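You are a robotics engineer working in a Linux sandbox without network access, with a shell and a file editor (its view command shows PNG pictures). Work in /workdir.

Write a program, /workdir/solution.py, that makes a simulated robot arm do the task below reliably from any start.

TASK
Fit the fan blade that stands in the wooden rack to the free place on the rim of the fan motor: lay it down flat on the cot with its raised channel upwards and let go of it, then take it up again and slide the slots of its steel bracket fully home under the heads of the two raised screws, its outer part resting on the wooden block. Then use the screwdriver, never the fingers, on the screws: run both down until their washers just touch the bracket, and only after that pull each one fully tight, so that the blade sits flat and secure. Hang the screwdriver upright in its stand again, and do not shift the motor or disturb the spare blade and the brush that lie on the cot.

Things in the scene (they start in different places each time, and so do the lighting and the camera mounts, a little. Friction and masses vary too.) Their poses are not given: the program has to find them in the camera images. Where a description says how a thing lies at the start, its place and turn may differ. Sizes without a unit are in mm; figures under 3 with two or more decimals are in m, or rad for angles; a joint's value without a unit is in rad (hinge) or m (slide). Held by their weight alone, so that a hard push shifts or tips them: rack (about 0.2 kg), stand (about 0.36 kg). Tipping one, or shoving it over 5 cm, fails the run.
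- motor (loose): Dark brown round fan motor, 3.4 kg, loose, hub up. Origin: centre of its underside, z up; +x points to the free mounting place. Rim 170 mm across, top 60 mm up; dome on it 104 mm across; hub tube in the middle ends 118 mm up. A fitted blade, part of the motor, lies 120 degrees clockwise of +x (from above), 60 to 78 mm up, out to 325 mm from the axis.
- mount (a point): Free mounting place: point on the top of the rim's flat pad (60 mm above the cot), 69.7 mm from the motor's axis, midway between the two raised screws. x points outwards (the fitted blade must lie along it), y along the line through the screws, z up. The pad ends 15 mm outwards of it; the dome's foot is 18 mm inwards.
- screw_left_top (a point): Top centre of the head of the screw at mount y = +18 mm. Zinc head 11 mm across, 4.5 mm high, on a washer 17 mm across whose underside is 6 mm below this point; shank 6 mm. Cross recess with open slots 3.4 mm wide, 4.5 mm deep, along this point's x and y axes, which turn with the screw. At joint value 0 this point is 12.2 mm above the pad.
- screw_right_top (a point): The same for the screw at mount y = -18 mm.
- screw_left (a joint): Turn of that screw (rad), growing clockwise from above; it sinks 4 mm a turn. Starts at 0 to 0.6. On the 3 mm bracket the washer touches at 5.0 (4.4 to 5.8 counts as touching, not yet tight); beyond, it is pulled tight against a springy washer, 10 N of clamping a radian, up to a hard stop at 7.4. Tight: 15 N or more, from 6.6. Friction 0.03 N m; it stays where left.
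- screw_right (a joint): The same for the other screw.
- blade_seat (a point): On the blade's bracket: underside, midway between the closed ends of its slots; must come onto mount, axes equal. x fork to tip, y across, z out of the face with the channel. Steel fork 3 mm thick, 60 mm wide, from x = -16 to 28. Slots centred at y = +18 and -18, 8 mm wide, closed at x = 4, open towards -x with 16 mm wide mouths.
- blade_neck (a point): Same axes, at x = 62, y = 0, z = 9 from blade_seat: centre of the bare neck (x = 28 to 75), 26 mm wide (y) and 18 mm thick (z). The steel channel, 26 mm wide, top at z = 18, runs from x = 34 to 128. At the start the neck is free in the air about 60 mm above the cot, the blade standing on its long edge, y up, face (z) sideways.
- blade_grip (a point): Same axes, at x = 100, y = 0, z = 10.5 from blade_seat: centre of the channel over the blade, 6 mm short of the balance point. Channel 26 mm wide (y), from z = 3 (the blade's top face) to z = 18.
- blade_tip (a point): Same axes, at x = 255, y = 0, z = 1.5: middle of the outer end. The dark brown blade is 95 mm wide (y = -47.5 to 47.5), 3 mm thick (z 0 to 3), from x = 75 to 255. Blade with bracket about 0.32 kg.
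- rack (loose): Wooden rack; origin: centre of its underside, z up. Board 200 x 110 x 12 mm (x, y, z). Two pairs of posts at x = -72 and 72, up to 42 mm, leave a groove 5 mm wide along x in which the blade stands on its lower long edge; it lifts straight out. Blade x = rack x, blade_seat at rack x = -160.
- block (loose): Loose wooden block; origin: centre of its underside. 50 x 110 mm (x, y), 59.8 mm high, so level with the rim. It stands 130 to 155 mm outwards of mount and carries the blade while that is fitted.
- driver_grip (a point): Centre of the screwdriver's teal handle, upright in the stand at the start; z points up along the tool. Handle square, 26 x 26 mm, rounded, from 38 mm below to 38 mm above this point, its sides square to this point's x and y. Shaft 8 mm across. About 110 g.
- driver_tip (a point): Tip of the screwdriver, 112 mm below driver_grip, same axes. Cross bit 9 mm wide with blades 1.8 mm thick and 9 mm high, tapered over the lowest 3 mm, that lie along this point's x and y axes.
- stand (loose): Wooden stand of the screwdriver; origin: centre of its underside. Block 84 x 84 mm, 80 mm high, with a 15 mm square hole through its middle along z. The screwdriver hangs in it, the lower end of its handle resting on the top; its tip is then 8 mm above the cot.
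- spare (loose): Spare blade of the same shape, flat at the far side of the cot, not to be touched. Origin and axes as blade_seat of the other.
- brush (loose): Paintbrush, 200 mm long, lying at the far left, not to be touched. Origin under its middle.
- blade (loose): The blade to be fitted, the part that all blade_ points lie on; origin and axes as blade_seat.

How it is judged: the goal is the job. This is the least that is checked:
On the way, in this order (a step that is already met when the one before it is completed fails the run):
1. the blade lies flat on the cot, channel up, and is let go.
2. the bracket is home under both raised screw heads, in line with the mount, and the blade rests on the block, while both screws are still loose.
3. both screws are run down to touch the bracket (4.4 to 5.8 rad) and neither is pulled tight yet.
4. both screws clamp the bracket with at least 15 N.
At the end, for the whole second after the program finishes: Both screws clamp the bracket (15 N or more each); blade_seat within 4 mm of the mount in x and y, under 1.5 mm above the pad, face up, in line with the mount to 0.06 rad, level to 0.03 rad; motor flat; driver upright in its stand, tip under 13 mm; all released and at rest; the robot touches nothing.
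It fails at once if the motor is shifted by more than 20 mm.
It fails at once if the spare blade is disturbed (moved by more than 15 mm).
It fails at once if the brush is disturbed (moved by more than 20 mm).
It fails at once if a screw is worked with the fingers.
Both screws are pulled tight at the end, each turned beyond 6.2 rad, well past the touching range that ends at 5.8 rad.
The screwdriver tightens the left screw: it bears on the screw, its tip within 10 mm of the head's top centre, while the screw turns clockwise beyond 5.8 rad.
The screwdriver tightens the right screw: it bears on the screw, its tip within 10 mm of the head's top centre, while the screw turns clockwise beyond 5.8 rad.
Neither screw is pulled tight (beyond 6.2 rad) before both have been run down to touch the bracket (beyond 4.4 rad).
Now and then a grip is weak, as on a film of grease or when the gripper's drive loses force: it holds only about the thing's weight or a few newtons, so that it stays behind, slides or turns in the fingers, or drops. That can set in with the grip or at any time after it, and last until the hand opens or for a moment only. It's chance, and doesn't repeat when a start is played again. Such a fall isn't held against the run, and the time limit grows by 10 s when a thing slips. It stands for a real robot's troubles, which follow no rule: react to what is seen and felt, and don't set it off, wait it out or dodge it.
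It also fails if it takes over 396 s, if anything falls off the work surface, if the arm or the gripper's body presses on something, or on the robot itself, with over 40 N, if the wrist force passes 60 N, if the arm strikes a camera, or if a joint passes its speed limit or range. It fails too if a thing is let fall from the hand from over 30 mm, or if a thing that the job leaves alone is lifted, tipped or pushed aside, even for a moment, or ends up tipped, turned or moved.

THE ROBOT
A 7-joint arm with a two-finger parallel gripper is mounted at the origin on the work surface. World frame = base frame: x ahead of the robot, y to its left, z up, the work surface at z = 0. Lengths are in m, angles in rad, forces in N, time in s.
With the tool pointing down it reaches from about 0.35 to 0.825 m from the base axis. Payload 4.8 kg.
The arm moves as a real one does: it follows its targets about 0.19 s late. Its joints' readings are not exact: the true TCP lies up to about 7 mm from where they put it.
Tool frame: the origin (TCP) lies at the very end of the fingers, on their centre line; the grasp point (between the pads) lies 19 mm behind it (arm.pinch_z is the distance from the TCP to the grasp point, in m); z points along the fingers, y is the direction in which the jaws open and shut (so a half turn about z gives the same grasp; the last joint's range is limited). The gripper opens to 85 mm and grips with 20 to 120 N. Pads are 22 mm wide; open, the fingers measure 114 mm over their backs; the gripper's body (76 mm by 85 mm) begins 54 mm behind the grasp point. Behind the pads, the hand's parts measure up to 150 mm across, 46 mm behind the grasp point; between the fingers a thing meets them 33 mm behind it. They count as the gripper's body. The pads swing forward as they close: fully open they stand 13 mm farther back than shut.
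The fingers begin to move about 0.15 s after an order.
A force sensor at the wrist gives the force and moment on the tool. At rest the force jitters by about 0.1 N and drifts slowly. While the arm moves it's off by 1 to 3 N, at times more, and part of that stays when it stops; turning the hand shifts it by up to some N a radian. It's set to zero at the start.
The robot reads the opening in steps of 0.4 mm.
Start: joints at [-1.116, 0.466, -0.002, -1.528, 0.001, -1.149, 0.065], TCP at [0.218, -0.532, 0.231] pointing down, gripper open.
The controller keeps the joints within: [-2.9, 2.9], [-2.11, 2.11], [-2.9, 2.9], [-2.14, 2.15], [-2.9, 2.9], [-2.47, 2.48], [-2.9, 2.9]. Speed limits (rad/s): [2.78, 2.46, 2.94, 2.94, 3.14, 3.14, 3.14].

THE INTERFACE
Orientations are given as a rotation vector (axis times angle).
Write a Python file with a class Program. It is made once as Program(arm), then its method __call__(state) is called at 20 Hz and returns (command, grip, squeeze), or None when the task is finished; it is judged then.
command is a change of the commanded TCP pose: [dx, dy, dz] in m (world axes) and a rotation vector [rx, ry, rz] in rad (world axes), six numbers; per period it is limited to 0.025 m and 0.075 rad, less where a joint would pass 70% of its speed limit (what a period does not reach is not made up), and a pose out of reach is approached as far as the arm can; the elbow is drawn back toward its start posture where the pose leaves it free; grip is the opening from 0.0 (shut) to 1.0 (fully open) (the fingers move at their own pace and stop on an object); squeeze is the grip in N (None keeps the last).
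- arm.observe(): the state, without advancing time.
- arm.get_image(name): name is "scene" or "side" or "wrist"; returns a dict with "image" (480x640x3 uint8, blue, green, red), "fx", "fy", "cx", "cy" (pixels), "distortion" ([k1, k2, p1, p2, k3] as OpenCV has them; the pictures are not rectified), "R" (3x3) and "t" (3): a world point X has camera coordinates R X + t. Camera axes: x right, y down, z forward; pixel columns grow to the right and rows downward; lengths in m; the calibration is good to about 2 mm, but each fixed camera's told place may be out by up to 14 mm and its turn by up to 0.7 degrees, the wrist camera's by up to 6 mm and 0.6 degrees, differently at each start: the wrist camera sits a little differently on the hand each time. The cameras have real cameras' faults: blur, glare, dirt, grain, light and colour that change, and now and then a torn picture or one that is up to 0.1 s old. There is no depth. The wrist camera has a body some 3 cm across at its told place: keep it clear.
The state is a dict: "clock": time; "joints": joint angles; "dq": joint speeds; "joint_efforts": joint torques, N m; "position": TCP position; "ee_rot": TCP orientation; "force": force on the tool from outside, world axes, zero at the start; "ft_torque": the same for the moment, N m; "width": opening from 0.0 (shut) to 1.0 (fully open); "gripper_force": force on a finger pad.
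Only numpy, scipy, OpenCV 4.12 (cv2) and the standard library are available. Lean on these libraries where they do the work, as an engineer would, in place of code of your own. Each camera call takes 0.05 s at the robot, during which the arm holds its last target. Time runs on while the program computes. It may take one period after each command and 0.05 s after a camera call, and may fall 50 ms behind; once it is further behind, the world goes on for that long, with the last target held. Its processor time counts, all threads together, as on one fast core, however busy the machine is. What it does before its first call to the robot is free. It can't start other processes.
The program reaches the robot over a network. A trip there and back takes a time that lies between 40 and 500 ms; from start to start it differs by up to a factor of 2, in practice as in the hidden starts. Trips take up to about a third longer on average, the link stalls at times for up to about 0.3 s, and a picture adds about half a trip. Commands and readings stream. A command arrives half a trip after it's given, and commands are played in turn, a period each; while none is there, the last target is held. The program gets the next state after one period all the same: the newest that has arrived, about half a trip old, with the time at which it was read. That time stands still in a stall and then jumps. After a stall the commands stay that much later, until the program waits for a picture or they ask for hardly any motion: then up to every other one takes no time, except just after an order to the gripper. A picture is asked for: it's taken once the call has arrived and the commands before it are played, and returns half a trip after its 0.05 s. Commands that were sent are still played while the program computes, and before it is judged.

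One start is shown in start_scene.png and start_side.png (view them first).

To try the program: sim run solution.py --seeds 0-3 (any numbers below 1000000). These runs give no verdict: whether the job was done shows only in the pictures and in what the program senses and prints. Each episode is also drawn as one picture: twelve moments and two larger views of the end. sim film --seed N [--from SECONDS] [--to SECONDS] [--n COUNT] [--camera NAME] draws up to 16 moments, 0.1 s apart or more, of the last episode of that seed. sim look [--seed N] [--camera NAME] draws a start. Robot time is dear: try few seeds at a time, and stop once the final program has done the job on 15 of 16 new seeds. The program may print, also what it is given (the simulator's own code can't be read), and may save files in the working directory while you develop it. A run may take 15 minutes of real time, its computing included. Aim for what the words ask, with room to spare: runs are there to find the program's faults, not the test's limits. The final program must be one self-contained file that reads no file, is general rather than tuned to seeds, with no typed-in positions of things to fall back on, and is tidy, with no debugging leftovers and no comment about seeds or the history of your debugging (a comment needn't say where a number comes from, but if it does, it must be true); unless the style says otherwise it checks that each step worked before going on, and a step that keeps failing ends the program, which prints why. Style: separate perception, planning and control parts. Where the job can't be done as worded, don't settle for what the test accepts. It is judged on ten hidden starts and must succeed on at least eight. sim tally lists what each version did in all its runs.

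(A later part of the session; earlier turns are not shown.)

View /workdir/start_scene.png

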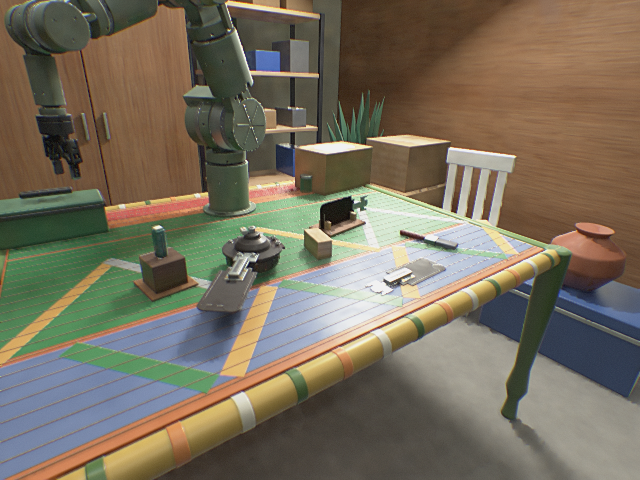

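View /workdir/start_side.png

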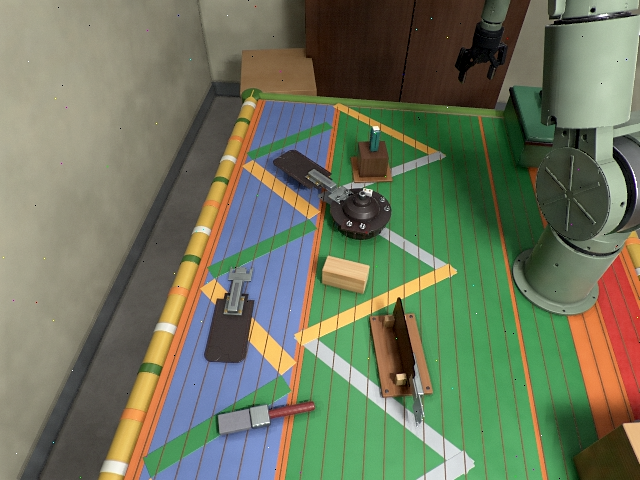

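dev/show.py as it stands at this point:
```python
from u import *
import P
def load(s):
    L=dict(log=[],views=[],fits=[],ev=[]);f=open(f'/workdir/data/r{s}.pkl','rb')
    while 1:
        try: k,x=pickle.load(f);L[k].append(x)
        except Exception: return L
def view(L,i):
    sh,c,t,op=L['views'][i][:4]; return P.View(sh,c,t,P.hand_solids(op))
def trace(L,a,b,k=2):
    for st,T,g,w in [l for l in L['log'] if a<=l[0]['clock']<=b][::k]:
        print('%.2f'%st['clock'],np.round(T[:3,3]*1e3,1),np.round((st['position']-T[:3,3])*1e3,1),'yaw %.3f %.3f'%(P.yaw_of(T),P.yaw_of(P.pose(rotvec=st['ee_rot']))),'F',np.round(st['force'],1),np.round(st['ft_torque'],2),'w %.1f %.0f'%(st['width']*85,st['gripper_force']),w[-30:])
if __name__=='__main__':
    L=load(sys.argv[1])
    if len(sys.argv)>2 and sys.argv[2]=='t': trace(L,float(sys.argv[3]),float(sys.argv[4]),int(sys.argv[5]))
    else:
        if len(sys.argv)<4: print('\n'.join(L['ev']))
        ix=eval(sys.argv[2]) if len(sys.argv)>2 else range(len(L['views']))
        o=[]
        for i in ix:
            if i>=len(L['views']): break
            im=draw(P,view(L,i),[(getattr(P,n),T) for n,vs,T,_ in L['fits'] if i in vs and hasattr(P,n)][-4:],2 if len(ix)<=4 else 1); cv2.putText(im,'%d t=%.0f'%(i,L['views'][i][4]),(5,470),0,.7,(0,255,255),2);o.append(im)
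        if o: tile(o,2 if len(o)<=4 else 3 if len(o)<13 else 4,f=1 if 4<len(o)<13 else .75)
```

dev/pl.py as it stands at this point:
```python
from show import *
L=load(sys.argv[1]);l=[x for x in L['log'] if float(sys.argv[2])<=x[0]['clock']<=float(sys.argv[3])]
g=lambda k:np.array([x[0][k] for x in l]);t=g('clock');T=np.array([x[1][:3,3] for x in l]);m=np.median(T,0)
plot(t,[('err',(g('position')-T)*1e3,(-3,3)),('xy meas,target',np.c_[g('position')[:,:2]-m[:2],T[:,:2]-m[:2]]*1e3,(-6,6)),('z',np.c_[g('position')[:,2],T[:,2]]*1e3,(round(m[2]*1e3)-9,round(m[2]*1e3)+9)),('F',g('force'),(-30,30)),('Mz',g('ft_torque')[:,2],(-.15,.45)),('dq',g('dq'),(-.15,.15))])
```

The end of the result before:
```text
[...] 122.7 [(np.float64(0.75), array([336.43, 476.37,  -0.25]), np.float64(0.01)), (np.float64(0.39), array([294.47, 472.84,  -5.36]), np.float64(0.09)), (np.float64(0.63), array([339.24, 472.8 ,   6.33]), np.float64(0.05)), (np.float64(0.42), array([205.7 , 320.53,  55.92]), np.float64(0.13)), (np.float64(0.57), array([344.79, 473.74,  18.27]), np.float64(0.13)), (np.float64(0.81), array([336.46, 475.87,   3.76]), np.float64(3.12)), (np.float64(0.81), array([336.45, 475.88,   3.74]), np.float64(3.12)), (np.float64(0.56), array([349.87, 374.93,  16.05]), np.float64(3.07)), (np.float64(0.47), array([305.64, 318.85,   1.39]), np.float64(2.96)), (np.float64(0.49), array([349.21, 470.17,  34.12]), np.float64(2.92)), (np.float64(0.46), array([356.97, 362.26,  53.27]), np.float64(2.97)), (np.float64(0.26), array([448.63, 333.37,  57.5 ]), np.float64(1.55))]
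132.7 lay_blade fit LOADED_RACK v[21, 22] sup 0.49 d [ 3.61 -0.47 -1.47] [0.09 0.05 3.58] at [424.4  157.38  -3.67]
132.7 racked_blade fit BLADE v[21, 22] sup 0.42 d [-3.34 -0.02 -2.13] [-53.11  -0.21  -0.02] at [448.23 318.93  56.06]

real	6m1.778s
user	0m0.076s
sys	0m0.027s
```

```bash
cd /workdir/dev; cp ../data/r0.pkl ../data/rc0.pkl; cp ../data/r1.pkl ../data/rc1.pkl; python3 show.py 1 t 49 52 4; python3 pl.py 0 110 139; cp ../pics/a.png ../pics/b.png; python3 pl.py 0 182 201
```

View /workdir/pics/b.png

View /workdir/pics/a.png

```text
49.02 [325.3 373.2   7.2] [-0.2 -0.9  0.4] yaw 1.453 1.453 F [0.8 0.8 2.5] [-0.1  -0.56  0.03] w 25.9 2 grasp/_await_fingers/wait/step
49.23 [325.3 373.2   7.2] [-0.3 -1.1  0.5] yaw 1.453 1.453 F [0.3 2.5 1.9] [ 0.11 -0.12  0.02] w 25.2 22 grasp/_await_fingers/wait/step
49.42 [325.3 373.2   7.2] [-0.4 -1.2  0.4] yaw 1.453 1.453 F [0.4 2.3 1.6] [ 0.14 -0.14  0.02] w 25.5 15 ade/take_blade/grasp/wait/step
49.62 [325.3 373.2   7.4] [ 0.  -0.6  0.1] yaw 1.453 1.453 F [-1.   1.4 -0.9] [-0.05  0.06  0.02] w 25.5 14 e/take_blade/rise_to/move/step
49.83 [325.3 373.2  11.7] [ 0.3 -0.2 -4. ] yaw 1.453 1.453 F [-0.8  1.3 -0.8] [-0.02  0.08  0.02] w 25.5 14 e/take_blade/rise_to/move/step
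50.00 [325.3 373.2  28.5] [  0.5  -0.  -20.6] yaw 1.453 1.453 F [-0.8  1.5 -0.7] [-0.04  0.08  0.02] w 25.5 14 e/take_blade/rise_to/move/step
50.23 [325.3 373.2  58.6] [  0.1  -0.6 -50.5] yaw 1.453 1.453 F [-0.2  2.  -0.9] [ 0.09 -0.05  0.02] w 25.5 14 e/take_blade/rise_to/move/step
50.42 [325.3 373.2  88.8] [ -1.8  -3.2 -77.2] yaw 1.453 1.453 F [-0.4  1.6 -1. ] [ 0.01 -0.09  0.02] w 25.5 11 e/take_blade/rise_to/move/step
50.61 [325.3 373.2 102.8] [ -1.5  -1.9 -71.1] yaw 1.453 1.453 F [0.6 1.5 0.5] [0.01 0.01 0.02] w 5.0 0 /open/_await_fingers/wait/step
50.82 [325.3 373.2 102.8] [ -0.8   1.6 -35.4] yaw 1.453 1.449 F [-0.5  2.   0.3] [0.01 0.02 0.03] w 0.0 0 /open/_await_fingers/wait/step
51.01 [325.3 373.2 102.8] [ 0.1  2.4 -7.6] yaw 1.453 1.450 F [-0.9  1.9  0.9] [0.01 0.01 0.03] w 0.0 0 /open/_await_fingers/wait/step
51.19 [325.3 373.2 102.8] [0.7 1.7 1.9] yaw 1.453 1.452 F [-0.4  2.   0. ] [0.02 0.   0.02] w 11.9 0 /open/_await_fingers/wait/step
51.38 [325.3 373.2 102.8] [0.2 0.3 1.8] yaw 1.453 1.453 F [-0.5  1.9  0. ] [0.01 0.01 0.03] w 40.6 0 /open/_await_fingers/wait/step
51.58 [325.3 373.2 102.8] [-0.1 -0.5  0.6] yaw 1.453 1.453 F [-0.5  2.  -0.3] [0.01 0.   0.03] w 44.9 0 /open/_await_fingers/wait/step
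51.78 [325.3 373.2 104.1] [-0.1 -0.6 -0.9] yaw 1.453 1.453 F [-0.8  1.9  0.2] [0.01 0.01 0.02] w 44.9 0 /look_around/rise_to/move/step
```

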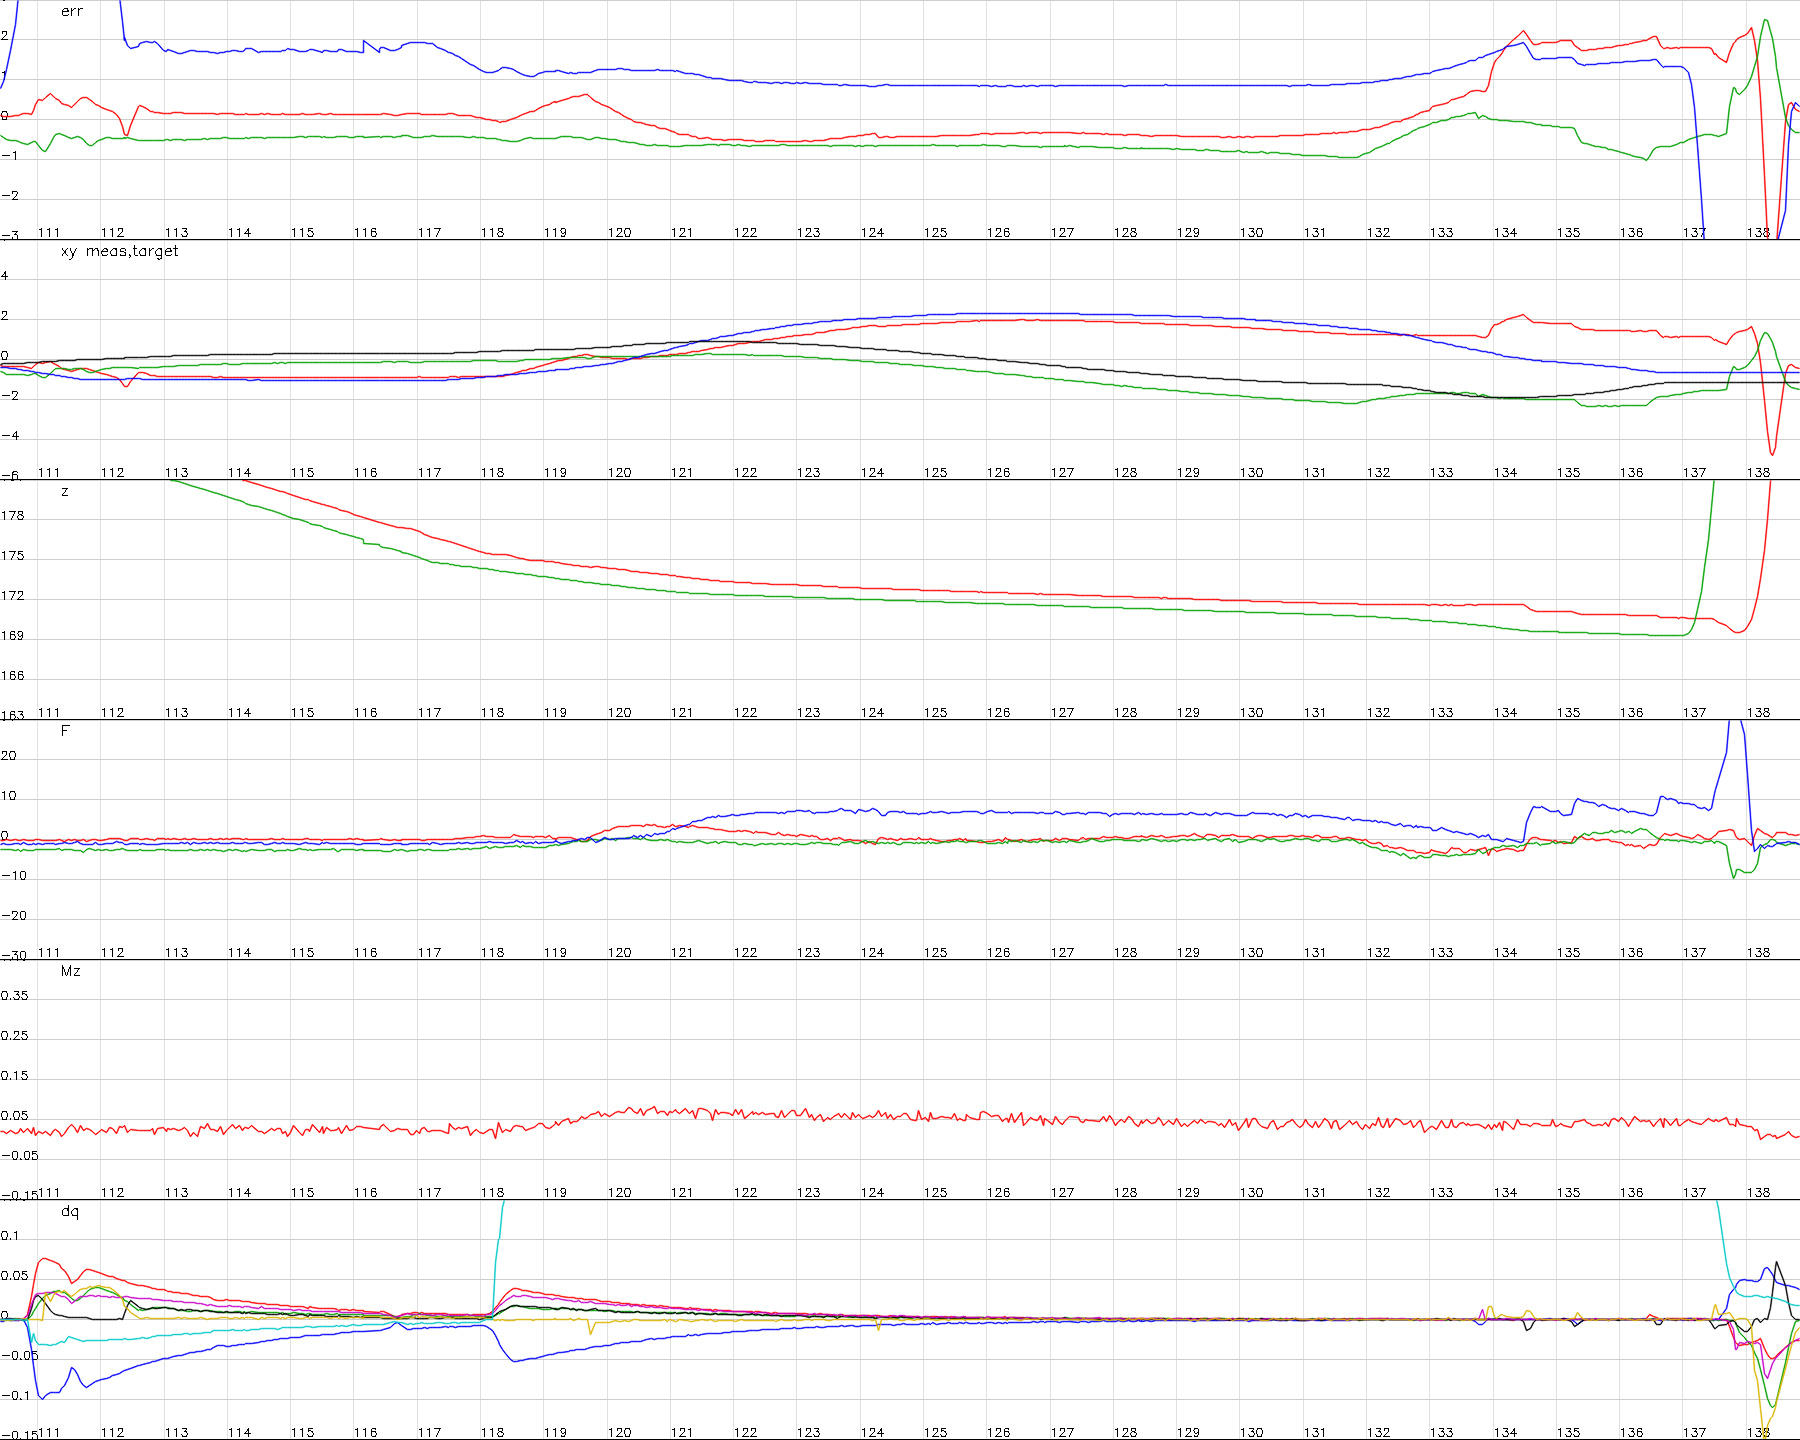

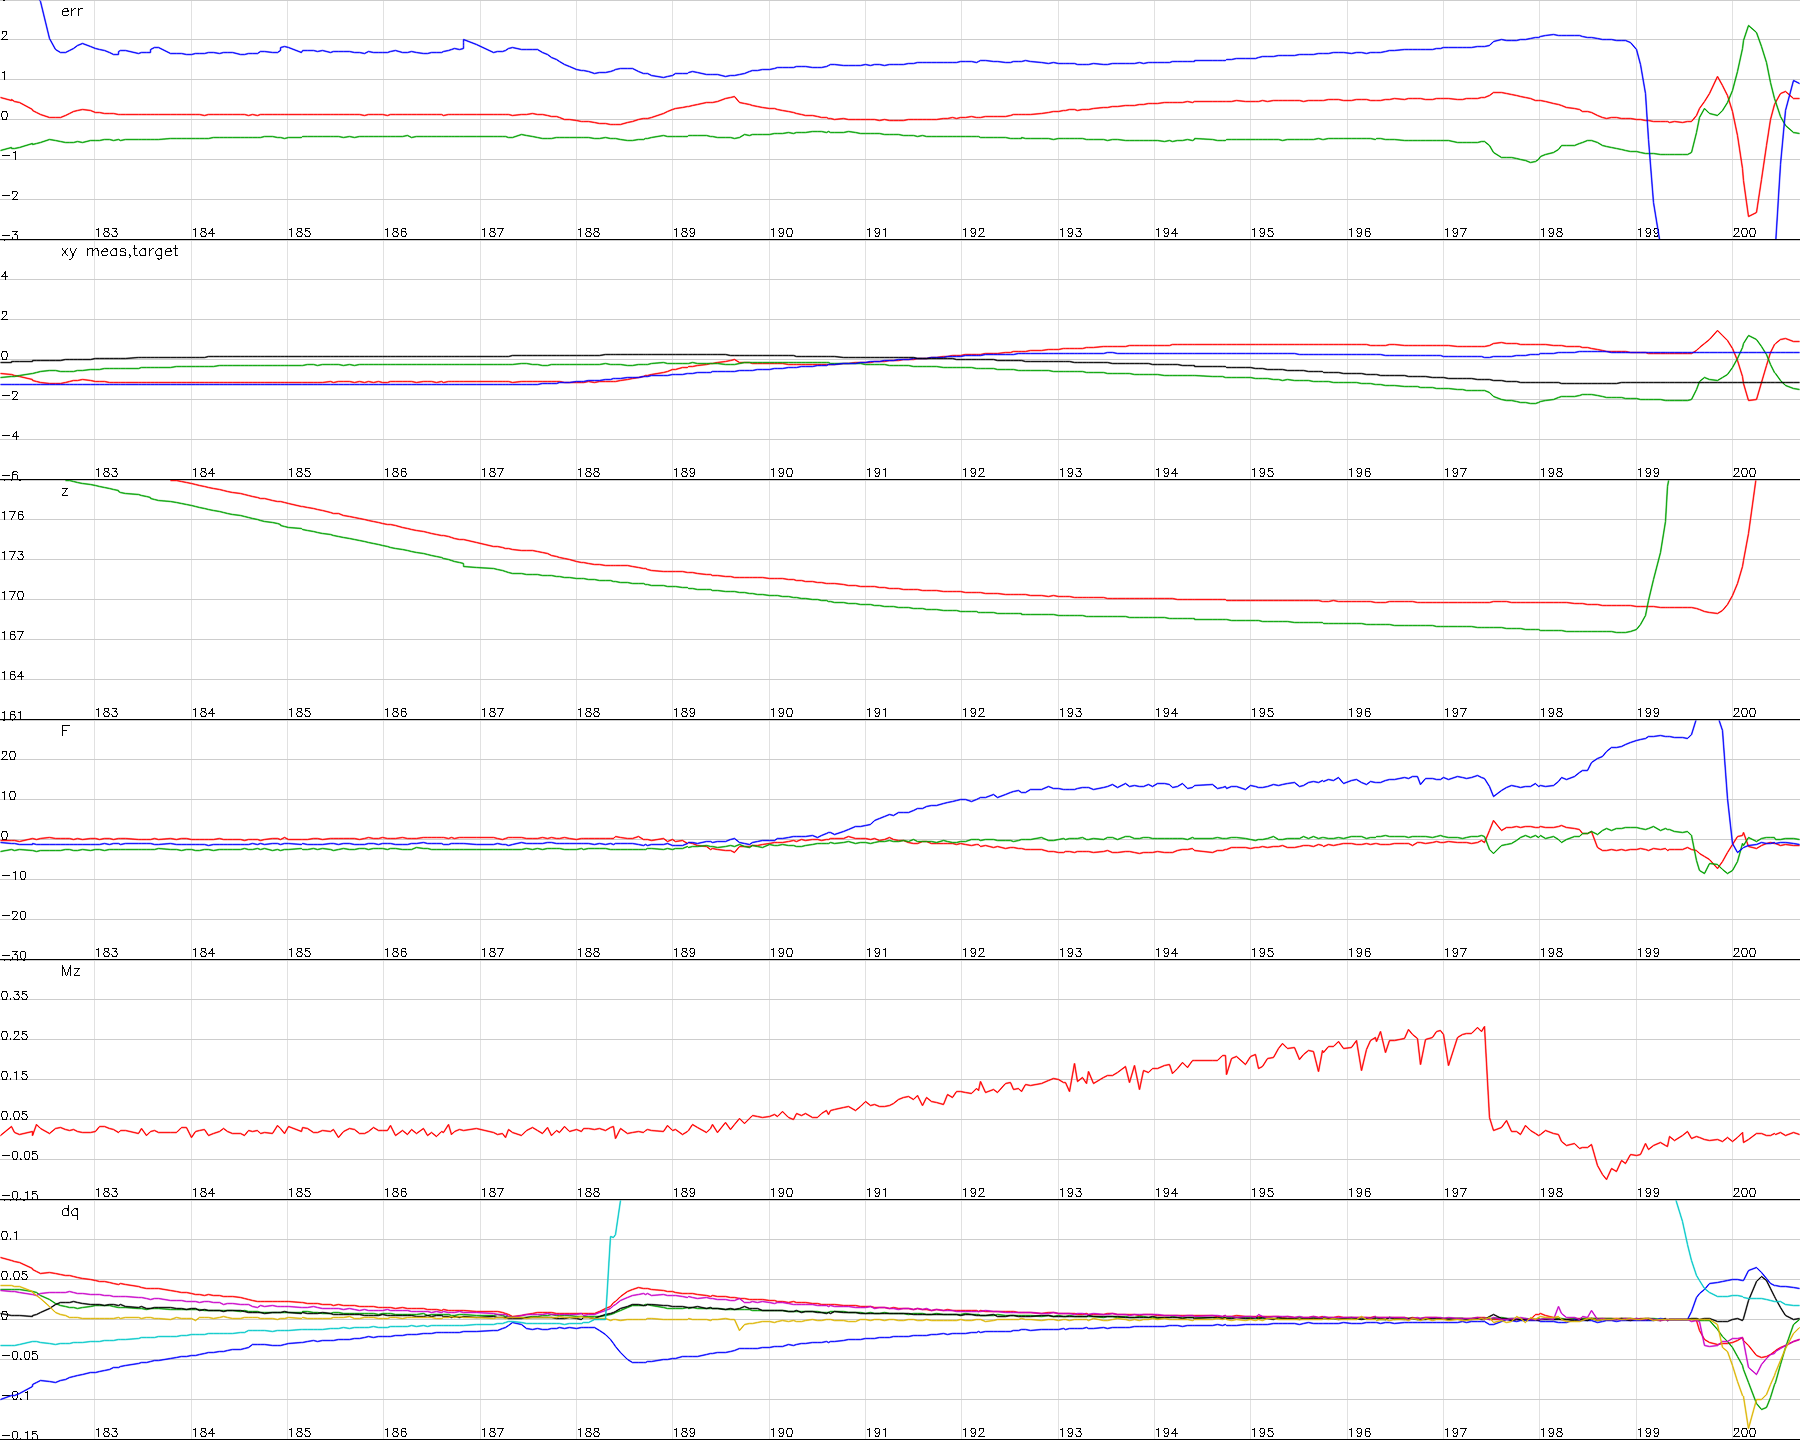

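```bash
cd /workdir/dev; cat > cr.py <<'E'
from show import *
np.set_printoptions(precision=2)
L=load(sys.argv[1]);g=np.arange(-14,14.01,.1);X,Y=np.meshgrid(g,-g);o=[]
mo=[T for n,vs,T,_ in L['fits'] if n=='MOTOR'][-1]
for n,vs,T,s in L['fits']:
    if n=='cross':
        v=view(L,vs[0]);m=P.pose(T[:3,3],[0,0,P.yaw_of(mo)])
        im=np.clip(v.sample(v.project(P.apply(m,np.dstack([X,Y,0*X])*1e-3))),0,255).astype('u1');a=P.yaw_of(T)-P.yaw_of(mo)
        for k in range(4): cv2.line(im,(140,140),(int(140+55*np.cos(a+k*np.pi/2)),int(140-55*np.sin(a+k*np.pi/2))),(0,0,255))
        cv2.putText(im,'%d %.2f'%(vs[0],s),(3,15),0,.5,(255,0,255));o.append(im)
        f=P.refine(P.MOTOR,[v],mo,[.004,.004,.0001,.0001,.0001,.02],10,(.07,0,.07));print(vs,'%.2f yaw %.2f'%(f.support,P.yaw_of(v.tool)),P.apply(f.pose,(.0697,0,.06))*1e3,'%.3f'%P.yaw_of(f.pose),T[:3,3]*1e3)
tile(o,6)
E
python3 cr.py 0; python3 show.py 0 t 196.5 200.5 3
```

View /workdir/pics/a.png

```text
[9] 0.50 yaw -2.00 [574.31 -74.59  56.64] 1.136 [557.49 -66.7   68.65]
[9] 0.50 yaw -2.00 [574.31 -74.59  56.64] 1.136 [590.48 -81.7   68.65]
[13] 0.44 yaw 2.31 [573.63 -75.03  56.65] 1.139 [557.07 -66.44  69.93]
[14] 0.58 yaw -2.50 [576.75 -74.58  56.67] 1.126 [560.14 -66.08  66.97]
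[15] 0.50 yaw 2.31 [574.48 -74.07  56.65] 1.134 [591.46 -80.6   69.93]
[16] 0.59 yaw -2.50 [577.97 -72.48  56.67] 1.128 [594.1  -79.61  66.97]
[17] 0.47 yaw 2.47 [575.74 -72.64  56.65] 1.137 [560.37 -63.65  67.03]
[18] 0.56 yaw -0.29 [576.47 -68.7   56.65] 1.143 [559.7  -60.37  65.47]
[19] 0.51 yaw 2.47 [574.74 -70.39  56.66] 1.149 [591.56 -76.75  67.03]
[20] 0.53 yaw -0.29 [574.07 -67.22  56.64] 1.169 [590.89 -73.46  65.47]
196.60 [561.4 -63.  168.1] [ 0.5 -0.5  1.8] yaw 0.229 0.427 F [-1.   0.7 15.7] [ 0.38 -0.16  0.25] w 25.2 71 oke/turn_screw/turn_about/step
196.73 [561.4 -63.  168. ] [ 0.5 -0.5  1.8] yaw 0.191 0.394 F [-0.8  0.7 15.8] [ 0.41 -0.13  0.25] w 25.2 71 oke/turn_screw/turn_about/step
196.88 [561.4 -63.  168. ] [ 0.5 -0.5  1.8] yaw 0.154 0.357 F [-0.7  0.6 15.2] [ 0.39 -0.23  0.25] w 25.2 71 oke/turn_screw/turn_about/step
197.00 [561.4 -63.1 168. ] [ 0.5 -0.5  1.8] yaw 0.116 0.328 F [-0.8  0.7 15.6] [ 0.39 -0.23  0.26] w 25.2 71 oke/turn_screw/turn_about/step
197.20 [561.3 -63.1 168. ] [ 0.5 -0.6  1.8] yaw 0.079 0.278 F [-0.8  0.3 15.5] [ 0.34 -0.24  0.26] w 25.2 71 oke/turn_screw/turn_about/step
197.35 [561.3 -63.1 167.9] [ 0.5 -0.6  1.8] yaw 0.041 0.240 F [-0.8  0.8 16. ] [ 0.37 -0.29  0.28] w 25.2 71 oke/turn_screw/turn_about/step
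197.47 [561.3 -63.2 167.9] [ 0.6 -0.6  1.9] yaw 0.004 0.209 F [ 2.3 -2.5 13.3] [-0.67 -1.29  0.05] w 25.2 71 oke/turn_screw/turn_about/step
197.66 [561.4 -63.2 167.8] [ 0.7 -1.   2. ] yaw -0.033 0.162 F [ 3.  -1.2 12.9] [-0.21 -1.32  0.05] w 25.2 71 oke/turn_screw/turn_about/step
197.80 [561.4 -63.3 167.8] [ 0.6 -1.   2. ] yaw -0.071 0.127 F [ 2.9  0.4 13. ] [ 0.12 -1.39  0.01] w 25.2 71 oke/turn_screw/turn_about/step
197.96 [561.5 -63.3 167.7] [ 0.5 -1.1  2.1] yaw -0.108 0.088 F [ 3.   1.  13.9] [ 0.47 -1.41  0.02] w 25.2 71 oke/turn_screw/turn_about/step
198.06 [561.5 -63.3 167.7] [ 0.4 -0.9  2.1] yaw -0.146 0.063 F [ 3.1  0.3 13.2] [ 0.16 -1.45  0.02] w 25.2 71 oke/turn_screw/turn_about/step
198.22 [561.5 -63.3 167.6] [ 0.4 -0.7  2.1] yaw -0.183 0.021 F [ 3.6 -0.9 15.5] [-0.24 -1.46 -0.01] w 25.2 72 oke/turn_screw/turn_about/step
198.41 [561.6 -63.4 167.6] [ 0.2 -0.6  2.1] yaw -0.221 -0.025 F [ 2.6  0.9 16.8] [ 0.3  -1.23 -0.02] w 25.2 72 oke/turn_screw/turn_about/step
198.54 [561.6 -63.4 167.6] [ 0.2 -0.5  2.1] yaw -0.257 -0.058 F [ 2.   2.  19.3] [ 0.81 -0.97 -0.01] w 25.2 72 oke/turn_screw/turn_about/step
198.69 [561.6 -63.4 167.6] [ 0.  -0.7  2. ] yaw -0.282 -0.096 F [-2.7  2.7 22.1] [ 0.82  0.39 -0.1 ] w 25.2 72 oke/turn_screw/turn_about/step
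198.85 [561.6 -63.3 167.6] [ 0.  -0.7  2. ] yaw -0.289 -0.135 F [-2.5  2.8 23.4] [ 0.81  0.41 -0.05] w 25.2 73 oke/turn_screw/turn_about/step
199.00 [561.5 -63.3 167.7] [-0.  -0.8  1.8] yaw -0.289 -0.172 F [-2.4  3.  24.9] [ 0.81  0.39 -0.04] w 25.2 73 ews/stroke/look_from/move/step
199.13 [561.5 -63.3 169.9] [-0.  -0.9 -0.5] yaw -0.289 -0.206 F [-2.7  2.6 25.9] [ 0.85  0.36 -0.03] w 25.2 73 ews/stroke/look_from/move/step
199.31 [561.5 -63.3 175.9] [-0.1 -0.9 -6.5] yaw -0.289 -0.248 F [-2.4  2.7 25.8] [ 0.72  0.37 -0.02] w 25.2 73 ews/stroke/look_from/move/step
199.40 [561.5 -63.3 183.9] [ -0.1  -0.9 -14.5] yaw -0.289 -0.266 F [-2.5  2.1 25.6] [ 0.64  0.39 -0.  ] w 25.2 73 ews/stroke/look_from/move/step
199.57 [561.5 -63.3 191.6] [ -0.   -0.8 -22.1] yaw -0.289 -0.288 F [-2.5  0.9 26.3] [0.32 0.46 0.  ] w 25.2 73 ews/stroke/look_from/move/step
199.71 [561.5 -63.3 196.3] [  0.4   0.3 -27.2] yaw -0.289 -0.292 F [-4.2 -8.6 39.9] [-2.63  0.92 -0.  ] w 25.2 75 ews/stroke/look_from/move/step
199.90 [561.5 -63.3 197.5] [  0.8   0.2 -28.4] yaw -0.289 -0.293 F [-5.4 -7.6 27.3] [-2.27  1.28 -0.  ] w 25.2 73 ews/stroke/look_from/move/step
200.05 [561.5 -63.3 197.6] [ -0.4   1.2 -26.3] yaw -0.289 -0.294 F [ 0.7 -5.4 -3.3] [-1.73 -0.49  0.  ] w 25.2 70 ews/stroke/look_from/wait/step
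200.17 [561.5 -63.3 197.6] [ -2.4   2.4 -22.6] yaw -0.289 -0.293 F [-1.8  0.6 -1.4] [0.03 0.06 0.  ] w 25.2 70 ews/stroke/look_from/wait/step
200.35 [561.5 -63.3 197.6] [-0.7  1.4 -9.8] yaw -0.289 -0.290 F [-1.   0.6 -0.9] [0.   0.04 0.01] w 25.2 70 ews/stroke/look_from/wait/step
200.45 [561.5 -63.3 197.6] [ 0.4  0.4 -3.3] yaw -0.289 -0.290 F [-1.1  0.  -0.9] [-0.    0.04  0.01] w 25.2 70 ews/stroke/look_from/wait/step
```

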